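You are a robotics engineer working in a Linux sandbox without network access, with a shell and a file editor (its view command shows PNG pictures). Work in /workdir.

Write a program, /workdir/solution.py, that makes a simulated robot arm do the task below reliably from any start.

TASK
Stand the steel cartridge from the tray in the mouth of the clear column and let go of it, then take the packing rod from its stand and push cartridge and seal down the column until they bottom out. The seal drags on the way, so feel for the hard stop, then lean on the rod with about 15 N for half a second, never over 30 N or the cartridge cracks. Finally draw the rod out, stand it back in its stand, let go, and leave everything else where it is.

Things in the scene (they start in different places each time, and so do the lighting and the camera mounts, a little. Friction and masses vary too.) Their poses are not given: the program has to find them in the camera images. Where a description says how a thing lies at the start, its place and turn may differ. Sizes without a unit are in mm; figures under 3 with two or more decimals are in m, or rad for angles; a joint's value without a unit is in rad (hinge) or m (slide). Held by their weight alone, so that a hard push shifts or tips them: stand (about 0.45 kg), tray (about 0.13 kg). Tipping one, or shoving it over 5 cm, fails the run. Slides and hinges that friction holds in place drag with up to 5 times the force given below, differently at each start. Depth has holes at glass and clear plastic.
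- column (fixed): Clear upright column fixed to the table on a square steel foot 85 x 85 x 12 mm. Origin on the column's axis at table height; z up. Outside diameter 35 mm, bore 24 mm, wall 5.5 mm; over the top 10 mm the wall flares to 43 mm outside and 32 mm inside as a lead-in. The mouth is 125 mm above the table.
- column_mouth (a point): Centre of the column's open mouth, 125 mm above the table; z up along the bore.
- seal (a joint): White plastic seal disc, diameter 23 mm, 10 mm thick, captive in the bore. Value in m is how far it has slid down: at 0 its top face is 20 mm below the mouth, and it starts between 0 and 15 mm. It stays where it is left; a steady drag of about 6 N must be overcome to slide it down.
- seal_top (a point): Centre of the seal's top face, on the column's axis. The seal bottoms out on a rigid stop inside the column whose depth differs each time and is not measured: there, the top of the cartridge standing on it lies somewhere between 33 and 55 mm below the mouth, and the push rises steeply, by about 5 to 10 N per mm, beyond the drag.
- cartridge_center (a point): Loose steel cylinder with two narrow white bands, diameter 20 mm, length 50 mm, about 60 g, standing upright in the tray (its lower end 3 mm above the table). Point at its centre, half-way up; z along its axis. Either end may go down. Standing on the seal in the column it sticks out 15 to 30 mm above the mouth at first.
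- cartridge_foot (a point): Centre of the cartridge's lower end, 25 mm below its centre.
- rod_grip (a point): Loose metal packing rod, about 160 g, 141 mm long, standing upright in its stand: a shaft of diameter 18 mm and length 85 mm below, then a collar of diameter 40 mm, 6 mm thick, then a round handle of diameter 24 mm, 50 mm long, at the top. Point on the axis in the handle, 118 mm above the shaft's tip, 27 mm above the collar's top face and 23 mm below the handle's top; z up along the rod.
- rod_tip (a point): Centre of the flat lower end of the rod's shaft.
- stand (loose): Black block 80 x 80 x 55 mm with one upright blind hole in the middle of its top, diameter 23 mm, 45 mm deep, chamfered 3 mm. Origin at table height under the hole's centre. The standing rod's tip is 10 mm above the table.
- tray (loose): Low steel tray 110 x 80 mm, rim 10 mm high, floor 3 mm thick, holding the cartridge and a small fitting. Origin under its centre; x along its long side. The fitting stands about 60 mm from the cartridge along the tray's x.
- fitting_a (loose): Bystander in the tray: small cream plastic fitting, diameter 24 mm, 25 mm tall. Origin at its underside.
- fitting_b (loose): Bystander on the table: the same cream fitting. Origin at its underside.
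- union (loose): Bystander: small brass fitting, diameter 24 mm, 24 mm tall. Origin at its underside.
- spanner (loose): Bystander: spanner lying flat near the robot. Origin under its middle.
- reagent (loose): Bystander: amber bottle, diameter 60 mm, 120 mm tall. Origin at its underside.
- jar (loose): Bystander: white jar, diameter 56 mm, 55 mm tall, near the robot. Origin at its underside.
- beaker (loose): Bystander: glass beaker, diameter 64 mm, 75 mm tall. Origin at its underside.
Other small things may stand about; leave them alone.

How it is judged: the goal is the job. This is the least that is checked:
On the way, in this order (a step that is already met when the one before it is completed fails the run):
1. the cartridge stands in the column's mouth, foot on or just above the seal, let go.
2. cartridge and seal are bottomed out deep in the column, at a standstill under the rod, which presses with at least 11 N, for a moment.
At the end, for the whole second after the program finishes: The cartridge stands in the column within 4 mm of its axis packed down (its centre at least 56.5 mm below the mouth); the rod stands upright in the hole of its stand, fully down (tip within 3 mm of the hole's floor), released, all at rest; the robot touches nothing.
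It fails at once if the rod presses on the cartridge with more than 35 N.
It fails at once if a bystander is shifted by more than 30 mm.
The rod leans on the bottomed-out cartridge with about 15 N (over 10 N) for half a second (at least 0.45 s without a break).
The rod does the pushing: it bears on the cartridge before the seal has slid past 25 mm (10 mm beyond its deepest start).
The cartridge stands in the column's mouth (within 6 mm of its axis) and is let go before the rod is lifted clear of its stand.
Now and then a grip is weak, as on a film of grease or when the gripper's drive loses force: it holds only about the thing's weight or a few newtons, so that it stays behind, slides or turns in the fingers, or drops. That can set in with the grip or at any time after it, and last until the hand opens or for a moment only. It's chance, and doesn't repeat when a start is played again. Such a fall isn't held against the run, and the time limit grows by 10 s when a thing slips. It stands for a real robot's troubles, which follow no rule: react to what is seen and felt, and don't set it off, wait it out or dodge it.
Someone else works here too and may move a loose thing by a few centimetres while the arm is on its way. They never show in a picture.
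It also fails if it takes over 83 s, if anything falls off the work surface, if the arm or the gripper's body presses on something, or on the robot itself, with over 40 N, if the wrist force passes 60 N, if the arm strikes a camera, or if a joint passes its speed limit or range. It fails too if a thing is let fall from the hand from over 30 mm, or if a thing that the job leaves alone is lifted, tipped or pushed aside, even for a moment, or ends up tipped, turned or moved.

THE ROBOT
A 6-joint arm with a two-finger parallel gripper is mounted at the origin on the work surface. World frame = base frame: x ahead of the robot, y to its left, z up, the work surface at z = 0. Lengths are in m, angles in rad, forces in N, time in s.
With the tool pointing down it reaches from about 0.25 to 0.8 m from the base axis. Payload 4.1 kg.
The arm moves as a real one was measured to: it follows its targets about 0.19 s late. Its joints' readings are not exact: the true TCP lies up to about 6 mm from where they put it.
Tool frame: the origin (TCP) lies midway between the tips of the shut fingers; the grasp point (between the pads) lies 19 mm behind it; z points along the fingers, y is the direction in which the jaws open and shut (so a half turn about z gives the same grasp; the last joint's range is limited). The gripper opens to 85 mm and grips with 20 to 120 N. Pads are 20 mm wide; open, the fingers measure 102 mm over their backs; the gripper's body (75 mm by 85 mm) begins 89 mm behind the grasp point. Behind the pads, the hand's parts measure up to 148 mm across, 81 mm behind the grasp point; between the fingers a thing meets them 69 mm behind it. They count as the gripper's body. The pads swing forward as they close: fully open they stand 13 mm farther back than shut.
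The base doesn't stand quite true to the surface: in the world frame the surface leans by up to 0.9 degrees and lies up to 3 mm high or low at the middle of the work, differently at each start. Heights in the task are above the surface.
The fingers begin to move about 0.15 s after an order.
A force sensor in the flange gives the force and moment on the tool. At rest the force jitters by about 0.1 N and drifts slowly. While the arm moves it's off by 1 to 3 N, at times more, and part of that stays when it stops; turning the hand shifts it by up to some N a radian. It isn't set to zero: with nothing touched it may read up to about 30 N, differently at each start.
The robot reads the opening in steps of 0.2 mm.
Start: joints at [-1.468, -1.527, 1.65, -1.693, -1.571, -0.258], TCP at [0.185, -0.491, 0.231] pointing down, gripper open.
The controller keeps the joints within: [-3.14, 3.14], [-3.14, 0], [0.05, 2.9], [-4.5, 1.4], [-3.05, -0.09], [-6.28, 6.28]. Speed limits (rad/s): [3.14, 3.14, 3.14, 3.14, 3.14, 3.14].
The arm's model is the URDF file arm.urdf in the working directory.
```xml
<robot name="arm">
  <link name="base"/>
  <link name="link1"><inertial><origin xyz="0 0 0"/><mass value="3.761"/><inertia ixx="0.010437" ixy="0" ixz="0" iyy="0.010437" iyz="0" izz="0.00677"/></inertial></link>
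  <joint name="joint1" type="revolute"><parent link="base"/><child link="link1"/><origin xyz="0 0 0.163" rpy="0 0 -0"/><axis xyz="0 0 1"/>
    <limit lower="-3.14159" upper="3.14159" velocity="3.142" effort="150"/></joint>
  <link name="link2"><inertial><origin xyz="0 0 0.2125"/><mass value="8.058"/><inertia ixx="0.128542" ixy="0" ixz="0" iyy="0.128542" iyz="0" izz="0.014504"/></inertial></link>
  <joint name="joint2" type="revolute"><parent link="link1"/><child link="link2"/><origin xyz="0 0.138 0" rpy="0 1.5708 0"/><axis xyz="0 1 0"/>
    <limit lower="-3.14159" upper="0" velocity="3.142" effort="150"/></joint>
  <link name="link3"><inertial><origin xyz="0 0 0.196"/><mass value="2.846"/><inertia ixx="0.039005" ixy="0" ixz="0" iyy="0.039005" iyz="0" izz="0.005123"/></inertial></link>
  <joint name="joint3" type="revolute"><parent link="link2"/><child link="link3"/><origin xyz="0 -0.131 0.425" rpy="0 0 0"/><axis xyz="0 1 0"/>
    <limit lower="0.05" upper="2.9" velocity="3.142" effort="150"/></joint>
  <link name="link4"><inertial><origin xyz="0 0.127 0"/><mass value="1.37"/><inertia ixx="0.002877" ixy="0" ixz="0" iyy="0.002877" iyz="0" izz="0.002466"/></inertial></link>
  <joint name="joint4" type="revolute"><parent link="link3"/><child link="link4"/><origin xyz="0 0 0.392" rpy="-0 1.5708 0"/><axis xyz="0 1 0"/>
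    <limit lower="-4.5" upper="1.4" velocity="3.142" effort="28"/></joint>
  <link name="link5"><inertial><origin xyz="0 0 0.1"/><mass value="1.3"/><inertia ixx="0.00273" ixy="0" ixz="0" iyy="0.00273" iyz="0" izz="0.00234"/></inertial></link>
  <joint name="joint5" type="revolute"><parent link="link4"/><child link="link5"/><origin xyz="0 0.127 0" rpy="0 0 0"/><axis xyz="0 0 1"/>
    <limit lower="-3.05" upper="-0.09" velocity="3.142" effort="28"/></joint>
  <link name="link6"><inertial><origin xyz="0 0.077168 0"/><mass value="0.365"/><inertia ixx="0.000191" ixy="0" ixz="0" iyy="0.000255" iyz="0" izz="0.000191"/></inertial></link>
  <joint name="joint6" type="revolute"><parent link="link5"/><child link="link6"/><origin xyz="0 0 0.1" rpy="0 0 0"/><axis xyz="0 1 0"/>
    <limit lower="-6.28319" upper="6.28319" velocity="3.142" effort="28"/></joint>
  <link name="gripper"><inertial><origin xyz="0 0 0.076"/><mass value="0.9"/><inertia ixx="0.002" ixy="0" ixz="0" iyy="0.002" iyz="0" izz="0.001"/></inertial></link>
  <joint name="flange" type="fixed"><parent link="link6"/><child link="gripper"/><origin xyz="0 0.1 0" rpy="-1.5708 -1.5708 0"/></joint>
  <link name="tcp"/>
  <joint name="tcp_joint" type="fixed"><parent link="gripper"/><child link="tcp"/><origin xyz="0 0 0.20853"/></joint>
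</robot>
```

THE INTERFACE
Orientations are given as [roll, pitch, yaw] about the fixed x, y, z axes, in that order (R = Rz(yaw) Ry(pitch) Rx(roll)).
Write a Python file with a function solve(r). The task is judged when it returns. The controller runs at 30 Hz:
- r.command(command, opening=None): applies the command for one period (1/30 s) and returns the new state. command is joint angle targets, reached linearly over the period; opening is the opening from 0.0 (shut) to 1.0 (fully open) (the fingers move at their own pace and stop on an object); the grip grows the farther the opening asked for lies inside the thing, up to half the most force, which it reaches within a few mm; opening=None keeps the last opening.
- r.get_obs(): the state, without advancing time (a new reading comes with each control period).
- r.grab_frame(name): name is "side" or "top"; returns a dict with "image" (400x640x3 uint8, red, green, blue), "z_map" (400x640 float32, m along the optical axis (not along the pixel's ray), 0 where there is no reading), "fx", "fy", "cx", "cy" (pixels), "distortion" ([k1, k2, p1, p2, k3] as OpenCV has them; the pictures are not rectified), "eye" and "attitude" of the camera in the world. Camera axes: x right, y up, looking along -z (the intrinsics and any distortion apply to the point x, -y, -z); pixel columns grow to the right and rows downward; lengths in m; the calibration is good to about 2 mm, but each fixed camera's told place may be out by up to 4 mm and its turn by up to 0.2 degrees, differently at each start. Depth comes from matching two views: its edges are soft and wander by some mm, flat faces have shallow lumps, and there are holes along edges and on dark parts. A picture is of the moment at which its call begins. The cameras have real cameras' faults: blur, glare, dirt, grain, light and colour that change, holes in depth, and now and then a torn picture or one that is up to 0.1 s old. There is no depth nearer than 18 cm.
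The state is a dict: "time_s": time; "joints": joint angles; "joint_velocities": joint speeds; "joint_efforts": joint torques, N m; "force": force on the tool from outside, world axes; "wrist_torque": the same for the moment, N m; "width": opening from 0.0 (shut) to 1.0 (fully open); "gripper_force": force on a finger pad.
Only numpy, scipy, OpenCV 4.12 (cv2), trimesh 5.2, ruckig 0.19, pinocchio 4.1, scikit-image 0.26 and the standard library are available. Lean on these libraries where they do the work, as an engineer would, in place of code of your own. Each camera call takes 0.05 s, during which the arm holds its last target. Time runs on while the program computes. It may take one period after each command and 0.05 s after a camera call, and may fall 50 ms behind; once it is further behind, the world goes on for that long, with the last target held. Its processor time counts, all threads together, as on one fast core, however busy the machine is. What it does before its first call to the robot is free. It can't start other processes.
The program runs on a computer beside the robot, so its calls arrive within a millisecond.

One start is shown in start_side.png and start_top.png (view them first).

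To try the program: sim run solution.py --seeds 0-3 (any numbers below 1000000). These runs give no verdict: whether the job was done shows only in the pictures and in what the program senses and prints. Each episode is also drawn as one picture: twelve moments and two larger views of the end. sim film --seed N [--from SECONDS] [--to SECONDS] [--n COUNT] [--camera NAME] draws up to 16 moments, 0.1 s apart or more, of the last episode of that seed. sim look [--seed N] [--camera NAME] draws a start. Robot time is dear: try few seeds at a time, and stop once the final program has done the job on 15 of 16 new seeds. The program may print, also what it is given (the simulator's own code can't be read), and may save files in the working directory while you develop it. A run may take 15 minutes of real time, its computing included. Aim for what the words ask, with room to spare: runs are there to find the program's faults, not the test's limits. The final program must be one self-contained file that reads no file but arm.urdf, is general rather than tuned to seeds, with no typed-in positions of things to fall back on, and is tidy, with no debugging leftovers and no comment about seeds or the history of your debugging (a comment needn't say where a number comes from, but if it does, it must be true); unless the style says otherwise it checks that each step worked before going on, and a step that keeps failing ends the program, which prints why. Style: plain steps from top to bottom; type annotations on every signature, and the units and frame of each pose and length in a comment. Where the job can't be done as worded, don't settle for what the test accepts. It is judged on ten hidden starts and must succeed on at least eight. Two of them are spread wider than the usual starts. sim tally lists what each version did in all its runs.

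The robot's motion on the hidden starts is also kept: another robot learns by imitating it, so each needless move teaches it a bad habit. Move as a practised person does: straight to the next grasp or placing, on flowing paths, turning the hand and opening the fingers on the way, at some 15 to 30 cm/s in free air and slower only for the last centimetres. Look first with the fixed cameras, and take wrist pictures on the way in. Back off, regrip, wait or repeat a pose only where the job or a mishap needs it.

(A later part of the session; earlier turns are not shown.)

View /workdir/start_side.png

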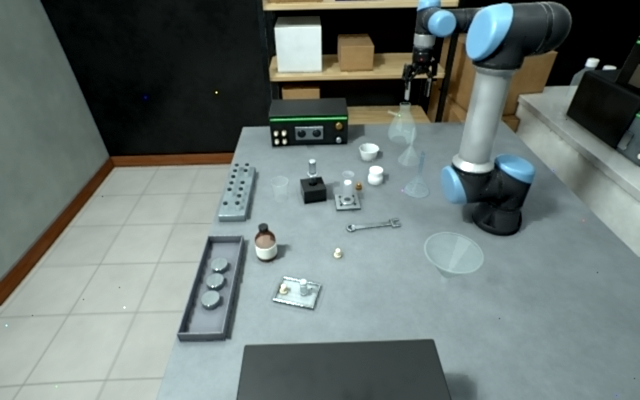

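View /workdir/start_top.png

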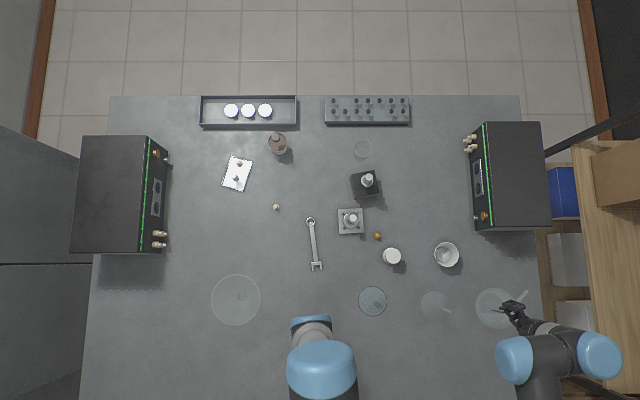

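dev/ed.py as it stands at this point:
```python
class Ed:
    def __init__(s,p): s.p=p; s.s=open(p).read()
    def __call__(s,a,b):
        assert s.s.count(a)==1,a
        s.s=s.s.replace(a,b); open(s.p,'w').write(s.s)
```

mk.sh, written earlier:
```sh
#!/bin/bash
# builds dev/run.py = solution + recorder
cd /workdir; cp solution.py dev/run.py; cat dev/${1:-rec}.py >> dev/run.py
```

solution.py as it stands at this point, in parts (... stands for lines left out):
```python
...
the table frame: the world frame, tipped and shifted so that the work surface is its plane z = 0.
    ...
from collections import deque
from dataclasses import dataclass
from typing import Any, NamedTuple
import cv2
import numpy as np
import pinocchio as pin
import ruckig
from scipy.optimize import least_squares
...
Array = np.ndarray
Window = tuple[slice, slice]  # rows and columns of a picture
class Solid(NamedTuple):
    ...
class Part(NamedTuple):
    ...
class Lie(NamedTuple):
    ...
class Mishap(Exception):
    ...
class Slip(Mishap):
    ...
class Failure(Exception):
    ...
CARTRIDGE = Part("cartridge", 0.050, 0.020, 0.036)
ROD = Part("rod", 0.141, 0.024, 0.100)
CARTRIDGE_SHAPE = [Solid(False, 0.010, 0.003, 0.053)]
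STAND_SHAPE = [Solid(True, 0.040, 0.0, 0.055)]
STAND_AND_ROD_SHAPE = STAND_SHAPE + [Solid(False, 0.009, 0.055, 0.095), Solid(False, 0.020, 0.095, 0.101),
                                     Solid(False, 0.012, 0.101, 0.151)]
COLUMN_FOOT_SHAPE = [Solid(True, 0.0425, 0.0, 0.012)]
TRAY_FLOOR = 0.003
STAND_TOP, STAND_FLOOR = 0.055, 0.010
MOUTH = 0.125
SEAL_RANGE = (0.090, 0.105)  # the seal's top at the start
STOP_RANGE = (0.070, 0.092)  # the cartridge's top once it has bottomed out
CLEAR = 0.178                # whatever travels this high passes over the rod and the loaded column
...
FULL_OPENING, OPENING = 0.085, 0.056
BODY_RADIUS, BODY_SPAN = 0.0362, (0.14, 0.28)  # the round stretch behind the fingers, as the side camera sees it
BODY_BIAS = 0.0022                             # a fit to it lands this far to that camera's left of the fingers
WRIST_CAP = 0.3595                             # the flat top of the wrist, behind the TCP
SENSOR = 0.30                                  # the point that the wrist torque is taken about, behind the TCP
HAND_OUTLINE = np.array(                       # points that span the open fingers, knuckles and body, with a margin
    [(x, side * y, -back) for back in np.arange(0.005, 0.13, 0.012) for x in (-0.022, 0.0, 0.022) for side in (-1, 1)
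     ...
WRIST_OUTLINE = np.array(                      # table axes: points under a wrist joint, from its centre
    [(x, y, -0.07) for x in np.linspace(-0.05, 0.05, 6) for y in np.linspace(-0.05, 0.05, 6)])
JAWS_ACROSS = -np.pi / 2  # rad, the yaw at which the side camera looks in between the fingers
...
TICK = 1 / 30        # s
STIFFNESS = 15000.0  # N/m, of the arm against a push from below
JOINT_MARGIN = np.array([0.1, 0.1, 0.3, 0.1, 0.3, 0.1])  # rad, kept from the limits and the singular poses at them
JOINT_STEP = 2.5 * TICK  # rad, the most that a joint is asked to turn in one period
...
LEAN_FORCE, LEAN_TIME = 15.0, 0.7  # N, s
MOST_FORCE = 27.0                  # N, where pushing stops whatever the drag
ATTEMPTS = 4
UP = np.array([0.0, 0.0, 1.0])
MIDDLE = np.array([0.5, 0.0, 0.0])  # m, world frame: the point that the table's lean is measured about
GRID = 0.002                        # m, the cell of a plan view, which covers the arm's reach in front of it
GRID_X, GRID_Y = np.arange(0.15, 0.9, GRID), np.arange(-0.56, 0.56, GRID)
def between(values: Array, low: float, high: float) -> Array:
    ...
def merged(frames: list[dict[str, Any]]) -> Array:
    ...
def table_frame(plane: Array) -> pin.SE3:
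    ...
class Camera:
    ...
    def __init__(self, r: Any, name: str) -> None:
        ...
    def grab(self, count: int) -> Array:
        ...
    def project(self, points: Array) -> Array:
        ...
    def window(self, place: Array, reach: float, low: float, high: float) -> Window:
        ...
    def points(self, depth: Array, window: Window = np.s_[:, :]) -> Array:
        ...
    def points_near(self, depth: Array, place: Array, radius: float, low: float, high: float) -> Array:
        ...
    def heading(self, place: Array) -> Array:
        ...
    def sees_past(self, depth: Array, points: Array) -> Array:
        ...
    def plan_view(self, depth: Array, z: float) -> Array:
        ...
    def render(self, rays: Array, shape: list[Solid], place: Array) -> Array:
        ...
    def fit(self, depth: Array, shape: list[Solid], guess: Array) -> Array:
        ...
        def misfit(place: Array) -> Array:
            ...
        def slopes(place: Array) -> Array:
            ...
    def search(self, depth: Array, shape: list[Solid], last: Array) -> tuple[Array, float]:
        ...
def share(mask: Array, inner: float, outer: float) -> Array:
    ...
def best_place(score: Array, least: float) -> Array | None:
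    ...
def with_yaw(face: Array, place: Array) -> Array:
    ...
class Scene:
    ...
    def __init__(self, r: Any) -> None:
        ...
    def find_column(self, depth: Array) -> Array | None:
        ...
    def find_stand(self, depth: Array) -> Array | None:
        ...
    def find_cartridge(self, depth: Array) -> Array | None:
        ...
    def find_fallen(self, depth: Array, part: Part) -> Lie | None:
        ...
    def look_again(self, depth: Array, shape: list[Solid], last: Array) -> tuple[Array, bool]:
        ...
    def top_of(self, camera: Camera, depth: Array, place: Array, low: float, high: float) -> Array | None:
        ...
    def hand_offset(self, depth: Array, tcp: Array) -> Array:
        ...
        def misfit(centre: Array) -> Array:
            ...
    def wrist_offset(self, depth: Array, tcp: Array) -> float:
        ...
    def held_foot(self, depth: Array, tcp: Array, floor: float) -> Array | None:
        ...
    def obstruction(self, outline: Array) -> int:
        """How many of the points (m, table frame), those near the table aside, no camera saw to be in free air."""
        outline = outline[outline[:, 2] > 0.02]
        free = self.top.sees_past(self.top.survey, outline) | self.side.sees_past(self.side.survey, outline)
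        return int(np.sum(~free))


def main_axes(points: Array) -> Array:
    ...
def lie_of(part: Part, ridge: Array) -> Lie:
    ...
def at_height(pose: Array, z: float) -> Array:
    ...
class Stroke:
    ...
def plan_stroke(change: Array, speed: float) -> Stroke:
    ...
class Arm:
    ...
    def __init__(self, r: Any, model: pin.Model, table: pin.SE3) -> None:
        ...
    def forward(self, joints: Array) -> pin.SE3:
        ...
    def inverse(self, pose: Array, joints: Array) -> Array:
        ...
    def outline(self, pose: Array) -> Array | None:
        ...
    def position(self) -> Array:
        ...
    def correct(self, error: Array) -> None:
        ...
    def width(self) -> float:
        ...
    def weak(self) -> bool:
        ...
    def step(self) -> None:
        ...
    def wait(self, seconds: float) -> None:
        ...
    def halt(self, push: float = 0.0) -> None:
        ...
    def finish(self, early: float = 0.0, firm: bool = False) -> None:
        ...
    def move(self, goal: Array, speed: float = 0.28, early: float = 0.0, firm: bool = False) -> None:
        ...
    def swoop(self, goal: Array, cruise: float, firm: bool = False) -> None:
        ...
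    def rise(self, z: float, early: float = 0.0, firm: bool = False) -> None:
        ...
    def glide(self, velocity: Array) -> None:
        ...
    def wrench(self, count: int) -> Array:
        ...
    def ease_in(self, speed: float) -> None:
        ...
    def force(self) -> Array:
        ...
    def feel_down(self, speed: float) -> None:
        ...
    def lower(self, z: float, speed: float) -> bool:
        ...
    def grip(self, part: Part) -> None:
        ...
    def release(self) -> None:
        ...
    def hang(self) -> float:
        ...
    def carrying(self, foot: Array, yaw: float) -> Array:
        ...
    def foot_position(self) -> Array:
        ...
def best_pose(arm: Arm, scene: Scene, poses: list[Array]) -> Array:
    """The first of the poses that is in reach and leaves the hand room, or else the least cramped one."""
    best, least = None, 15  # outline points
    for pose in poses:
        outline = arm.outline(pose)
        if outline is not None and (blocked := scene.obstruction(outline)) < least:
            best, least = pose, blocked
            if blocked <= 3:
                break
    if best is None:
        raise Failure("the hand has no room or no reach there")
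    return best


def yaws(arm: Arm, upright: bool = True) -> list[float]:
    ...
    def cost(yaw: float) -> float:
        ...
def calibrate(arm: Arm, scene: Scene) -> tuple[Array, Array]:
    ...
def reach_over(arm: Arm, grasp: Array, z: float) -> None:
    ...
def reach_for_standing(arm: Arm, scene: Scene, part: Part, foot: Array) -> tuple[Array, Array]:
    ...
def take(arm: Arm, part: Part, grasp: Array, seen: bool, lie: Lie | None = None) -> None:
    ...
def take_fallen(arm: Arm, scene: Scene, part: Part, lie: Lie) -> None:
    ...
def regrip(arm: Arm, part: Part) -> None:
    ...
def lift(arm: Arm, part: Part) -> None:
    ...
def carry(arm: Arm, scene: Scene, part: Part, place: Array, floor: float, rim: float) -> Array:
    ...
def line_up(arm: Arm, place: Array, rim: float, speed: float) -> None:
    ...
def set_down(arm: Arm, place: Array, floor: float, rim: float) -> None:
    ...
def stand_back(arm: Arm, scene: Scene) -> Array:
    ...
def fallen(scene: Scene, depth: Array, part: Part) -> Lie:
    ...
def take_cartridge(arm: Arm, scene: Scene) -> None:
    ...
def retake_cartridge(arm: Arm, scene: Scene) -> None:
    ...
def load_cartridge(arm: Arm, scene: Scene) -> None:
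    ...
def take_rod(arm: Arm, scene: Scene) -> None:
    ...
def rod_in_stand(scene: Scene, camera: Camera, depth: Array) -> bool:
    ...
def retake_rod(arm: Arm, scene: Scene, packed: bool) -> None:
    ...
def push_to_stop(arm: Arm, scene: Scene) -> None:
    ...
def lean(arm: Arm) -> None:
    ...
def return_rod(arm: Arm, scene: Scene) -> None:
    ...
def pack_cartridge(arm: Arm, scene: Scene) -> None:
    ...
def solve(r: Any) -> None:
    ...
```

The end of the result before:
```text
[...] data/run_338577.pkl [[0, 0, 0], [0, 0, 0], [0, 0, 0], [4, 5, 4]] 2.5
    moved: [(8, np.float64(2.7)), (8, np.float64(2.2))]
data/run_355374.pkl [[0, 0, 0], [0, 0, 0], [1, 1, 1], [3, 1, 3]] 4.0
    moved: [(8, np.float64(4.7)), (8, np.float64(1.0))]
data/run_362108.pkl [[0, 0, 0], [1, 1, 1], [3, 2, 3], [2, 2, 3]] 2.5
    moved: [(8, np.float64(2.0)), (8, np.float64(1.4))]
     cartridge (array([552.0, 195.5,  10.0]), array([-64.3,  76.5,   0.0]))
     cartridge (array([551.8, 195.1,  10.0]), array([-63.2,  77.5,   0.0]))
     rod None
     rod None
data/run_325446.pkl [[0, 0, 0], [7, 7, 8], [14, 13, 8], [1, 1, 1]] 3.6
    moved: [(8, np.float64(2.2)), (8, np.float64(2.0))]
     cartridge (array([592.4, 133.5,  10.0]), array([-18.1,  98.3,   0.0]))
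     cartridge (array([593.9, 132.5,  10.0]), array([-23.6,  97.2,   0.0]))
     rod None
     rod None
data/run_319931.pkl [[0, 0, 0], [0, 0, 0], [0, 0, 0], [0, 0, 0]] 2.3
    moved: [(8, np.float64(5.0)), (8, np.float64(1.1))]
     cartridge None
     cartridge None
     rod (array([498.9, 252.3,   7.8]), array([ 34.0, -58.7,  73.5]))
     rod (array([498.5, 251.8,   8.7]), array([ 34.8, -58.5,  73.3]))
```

```bash
cd /workdir; cat > dev/p4.py <<'E'
from ed import Ed
rep=Ed('/workdir/solution.py')
rep('''(m, table frame), those near the table aside, no camera saw to be in free air."""
        outline = outline[outline[:, 2] > 0.02]
''','''(m, table frame) at the height of the things no camera saw to be in free air."""
        outline = outline[between(outline[:, 2], 0.02, CLEAR)]
        if len(outline) == 0:
            return 0
''')
rep("best, least = None, 15  # outline points","best, least = None, 12  # outline points")
rep("if blocked <= 3:","if blocked <= 2:")
E
(cd dev; python p4.py); OMP_NUM_THREADS=1 python dev/l.py | grep data/; dev/mk.sh inj; echo "MODE=(2,0.55)" >> dev/run.py;  sim run dev/run.py --seeds 14-17
```

```text
data/run_322454.pkl [[0, 0, 0], [0, 0, 0], [0, 0, 0], [0, 0, 0]] 2.3
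data/run_324378.pkl [[0, 0, 0], [0, 0, 0], [0, 0, 0], [0, 0, 0]] 2.3
data/run_333386.pkl [[0, 0, 0], [0, 0, 0], [0, 0, 0], [0, 0, 0]] 3.4
data/run_333326.pkl [[0, 0, 0], [0, 0, 0], [0, 0, 0], [0, 0, 0]] 2.6
data/run_327234.pkl [[0, 0, 0], [0, 0, 0], [0, 0, 0], [0, 0, 0]] 1.8
data/run_329606.pkl [[0, 0, 0], [0, 0, 0], [0, 0, 0], [0, 0, 0]] 1.8
data/run_306691.pkl [[0, 0, 0], [0, 0, 0], [0, 0, 0], [0, 0, 0]] 2.3
data/run_368129.pkl [[0, 0, 0], [0, 0, 0], [0, 0, 0], [0, 0, 0]] 1.9
data/run_317729.pkl [[0, 0, 0], [0, 0, 0], [0, 0, 0], [0, 0, 0]] 2.5
data/run_366347.pkl [[0, 0, 0], [0, 0, 0], [0, 0, 0], [0, 0, 0]] 3.3
data/run_338577.pkl [[0, 0, 0], [0, 0, 0], [0, 0, 0], [0, 0, 0]] 2.9
data/run_355374.pkl [[0, 0, 0], [0, 0, 0], [0, 0, 0], [0, 0, 0]] 1.9
data/run_362108.pkl [[0, 0, 0], [0, 0, 0], [0, 0, 0], [0, 0, 0]] 1.8
data/run_325446.pkl [[0, 0, 0], [0, 0, 0], [0, 0, 0], [0, 0, 0]] 2.2
data/run_319931.pkl [[0, 0, 0], [0, 0, 0], [0, 0, 0], [0, 0, 0]] 3.0
seed 14: stopped at 0.48 s: the program stopped with an error, or used up its computing time (0.48 s, 0.18 s of it while the program computed)
  peaks (forces smoothed over 0.04 s; joint_speed as a share of its limit): {'wrist_N': 0.02, 'joint_speed': 0.0}
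  printed:
    Traceback (most recent call last):
      File "/workdir/dev/run.py", line 1066, in solve
        try: _solve(_R)
             ~~~~~~^^^^
      File "/workdir/dev/run.py", line 1020, in solve
        load_cartridge(arm, scene)
        ~~~~~~~~~~~~~~^^^^^^^^^^^^
      File "/workdir/dev/run.py", line 868, in load_cartridge
        take_cartridge(arm, scene)
        ~~~~~~~~~~~~~~^^^^^^^^^^^^
      File "/workdir/dev/run.py", line 836, in take_cartridge
        grasp, side = reach_for_standing(arm, scene, CARTRIDGE, np.r_[scene.cartridge, TRAY_FLOOR])
                      ~~~~~~~~~~~~~~~~~~^^^^^^^^^^^^^^^^^^^^^^^^^^^^^^^^^^^^^^^^^^^^^^^^^^^^^^^^^^^
      File "/workdir/dev/run.py", line 686, in reach_for_standing
        grasp = best_pose(arm, scene, [np.r_[foot + part.hang * UP, np.pi, 0.0, yaw] for yaw in yaws(arm)])
      File "/workdir/dev/run.py", line 1046, in g
        v=f(*a,**k); m=show(a,v)
                       ~~~~^^^^^
      File "/workdir/dev/run.py", line 1058, in <lambda>
        _wrap(globals(),'best_pose',lambda a,v:f"{np.degrees(v[4:])} obstr {a[1].obstruction(v)}" if abs(v[5]-JAWS_ACROSS)>.01 or v[4] or a[1].obstruction(v) else '')
                                                                                                                                          ~~~~~~~~~~~~~~~~^^^
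      File "/workdir/dev/run.py", line 389, in obstruction
        outline = outline[between(outline[:, 2], 0.02, CLEAR)]
                                  ~~~~~~~^^^^^^
    IndexError: too many indices for array: array is 1-dimensional, but 2 were indexed
    [0.5] __init__ col [ 509.0 -339.9] stand [456.5 -75.6] cart [515.3 303.0] seal 104.8
    LOG 339843 end 0.5
seed 15: stopped at 0.60 s: the program stopped with an error, or used up its computing time (0.6 s, 0.3 s of it while the program computed)
  peaks (forces smoothed over 0.04 s; joint_speed as a share of its limit): {'wrist_N': 0.02, 'joint_speed': 0.0}
  printed:
    Traceback (most recent call last):
      File "/workdir/dev/run.py", line 1066, in solve
        try: _solve(_R)
             ~~~~~~^^^^
      File "/workdir/dev/run.py", line 1020, in solve
        load_cartridge(arm, scene)
        ~~~~~~~~~~~~~~^^^^^^^^^^^^
      File "/workdir/dev/run.py", line 868, in load_cartridge
        take_cartridge(arm, scene)
        ~~~~~~~~~~~~~~^^^^^^^^^^^^
      File "/workdir/dev/run.py", line 836, in take_cartridge
        grasp, side = reach_for_standing(arm, scene, CARTRIDGE, np.r_[scene.cartridge, TRAY_FLOOR])
                      ~~~~~~~~~~~~~~~~~~^^^^^^^^^^^^^^^^^^^^^^^^^^^^^^^^^^^^^^^^^^^^^^^^^^^^^^^^^^^
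      File "/workdir/dev/run.py", line 686, in reach_for_standing
        grasp = best_pose(arm, scene, [np.r_[foot + part.hang * UP, np.pi, 0.0, yaw] for yaw in yaws(arm)])
      File "/workdir/dev/run.py", line 1046, in g
        v=f(*a,**k); m=show(a,v)
                       ~~~~^^^^^
      File "/workdir/dev/run.py", line 1058, in <lambda>
        _wrap(globals(),'best_pose',lambda a,v:f"{np.degrees(v[4:])} obstr {a[1].obstruction(v)}" if abs(v[5]-JAWS_ACROSS)>.01 or v[4] or a[1].obstruction(v) else '')
                                                                                                                                          ~~~~~~~~~~~~~~~~^^^
      File "/workdir/dev/run.py", line 389, in obstruction
        outline = outline[between(outline[:, 2], 0.02, CLEAR)]
                                  ~~~~~~~^^^^^^
    IndexError: too many indices for array: array is 1-dimensional, but 2 were indexed
    [0.6] __init__ col [494.9 314.9] stand [566.8 160.9] cart [ 497.7 -320.1] seal 100.5
    LOG 319931 end 0.6
seed 16: stopped at 0.52 s: the program stopped with an error, or used up its computing time (0.52 s, 0.23 s of it while the program computed)
  peaks (forces smoothed over 0.04 s; joint_speed as a share of its limit): {'wrist_N': 0.02, 'joint_speed': 0.0}
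  printed:
    Traceback (most recent call last):
      File "/workdir/dev/run.py", line 1066, in solve
        try: _solve(_R)
             ~~~~~~^^^^
      File "/workdir/dev/run.py", line 1020, in solve
        load_cartridge(arm, scene)
        ~~~~~~~~~~~~~~^^^^^^^^^^^^
      File "/workdir/dev/run.py", line 868, in load_cartridge
        take_cartridge(arm, scene)
        ~~~~~~~~~~~~~~^^^^^^^^^^^^
      File "/workdir/dev/run.py", line 836, in take_cartridge
        grasp, side = reach_for_standing(arm, scene, CARTRIDGE, np.r_[scene.cartridge, TRAY_FLOOR])
                      ~~~~~~~~~~~~~~~~~~^^^^^^^^^^^^^^^^^^^^^^^^^^^^^^^^^^^^^^^^^^^^^^^^^^^^^^^^^^^
      File "/workdir/dev/run.py", line 686, in reach_for_standing
        grasp = best_pose(arm, scene, [np.r_[foot + part.hang * UP, np.pi, 0.0, yaw] for yaw in yaws(arm)])
      File "/workdir/dev/run.py", line 1046, in g
        v=f(*a,**k); m=show(a,v)
                       ~~~~^^^^^
      File "/workdir/dev/run.py", line 1058, in <lambda>
        _wrap(globals(),'best_pose',lambda a,v:f"{np.degrees(v[4:])} obstr {a[1].obstruction(v)}" if abs(v[5]-JAWS_ACROSS)>.01 or v[4] or a[1].obstruction(v) else '')
                                                                                                                                          ~~~~~~~~~~~~~~~~^^^
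      File "/workdir/dev/run.py", line 389, in obstruction
        outline = outline[between(outline[:, 2], 0.02, CLEAR)]
                                  ~~~~~~~^^^^^^
    IndexError: too many indices for array: array is 1-dimensional, but 2 were indexed
    [0.5] __init__ col [ 538.9 -181.1] stand [481.7 290.9] cart [597.7  11.5] seal 98.4
    LOG 332166 end 0.5
seed 17: stopped at 0.47 s: the program stopped with an error, or used up its computing time (0.47 s, 0.17 s of it while the program computed)
  peaks (forces smoothed over 0.04 s; joint_speed as a share of its limit): {'wrist_N': 0.02, 'joint_speed': 0.0}
  printed:
    Traceback (most recent call last):
      File "/workdir/dev/run.py", line 1066, in solve
        try: _solve(_R)
             ~~~~~~^^^^
      File "/workdir/dev/run.py", line 1020, in solve
        load_cartridge(arm, scene)
        ~~~~~~~~~~~~~~^^^^^^^^^^^^
      File "/workdir/dev/run.py", line 868, in load_cartridge
        take_cartridge(arm, scene)
        ~~~~~~~~~~~~~~^^^^^^^^^^^^
      File "/workdir/dev/run.py", line 836, in take_cartridge
        grasp, side = reach_for_standing(arm, scene, CARTRIDGE, np.r_[scene.cartridge, TRAY_FLOOR])
                      ~~~~~~~~~~~~~~~~~~^^^^^^^^^^^^^^^^^^^^^^^^^^^^^^^^^^^^^^^^^^^^^^^^^^^^^^^^^^^
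      File "/workdir/dev/run.py", line 686, in reach_for_standing
        grasp = best_pose(arm, scene, [np.r_[foot + part.hang * UP, np.pi, 0.0, yaw] for yaw in yaws(arm)])
      File "/workdir/dev/run.py", line 1046, in g
        v=f(*a,**k); m=show(a,v)
                       ~~~~^^^^^
      File "/workdir/dev/run.py", line 1058, in <lambda>
        _wrap(globals(),'best_pose',lambda a,v:f"{np.degrees(v[4:])} obstr {a[1].obstruction(v)}" if abs(v[5]-JAWS_ACROSS)>.01 or v[4] or a[1].obstruction(v) else '')
                                                                                                                                          ~~~~~~~~~~~~~~~~^^^
      File "/workdir/dev/run.py", line 389, in obstruction
        outline = outline[between(outline[:, 2], 0.02, CLEAR)]
                                  ~~~~~~~^^^^^^
    IndexError: too many indices for array: array is 1-dimensional, but 2 were indexed
    [0.5] __init__ col [544.7 145.1] stand [579.2  -2.3] cart [ 495.4 -215.4] seal 100.0
    LOG 352021 end 0.5
4 run
```

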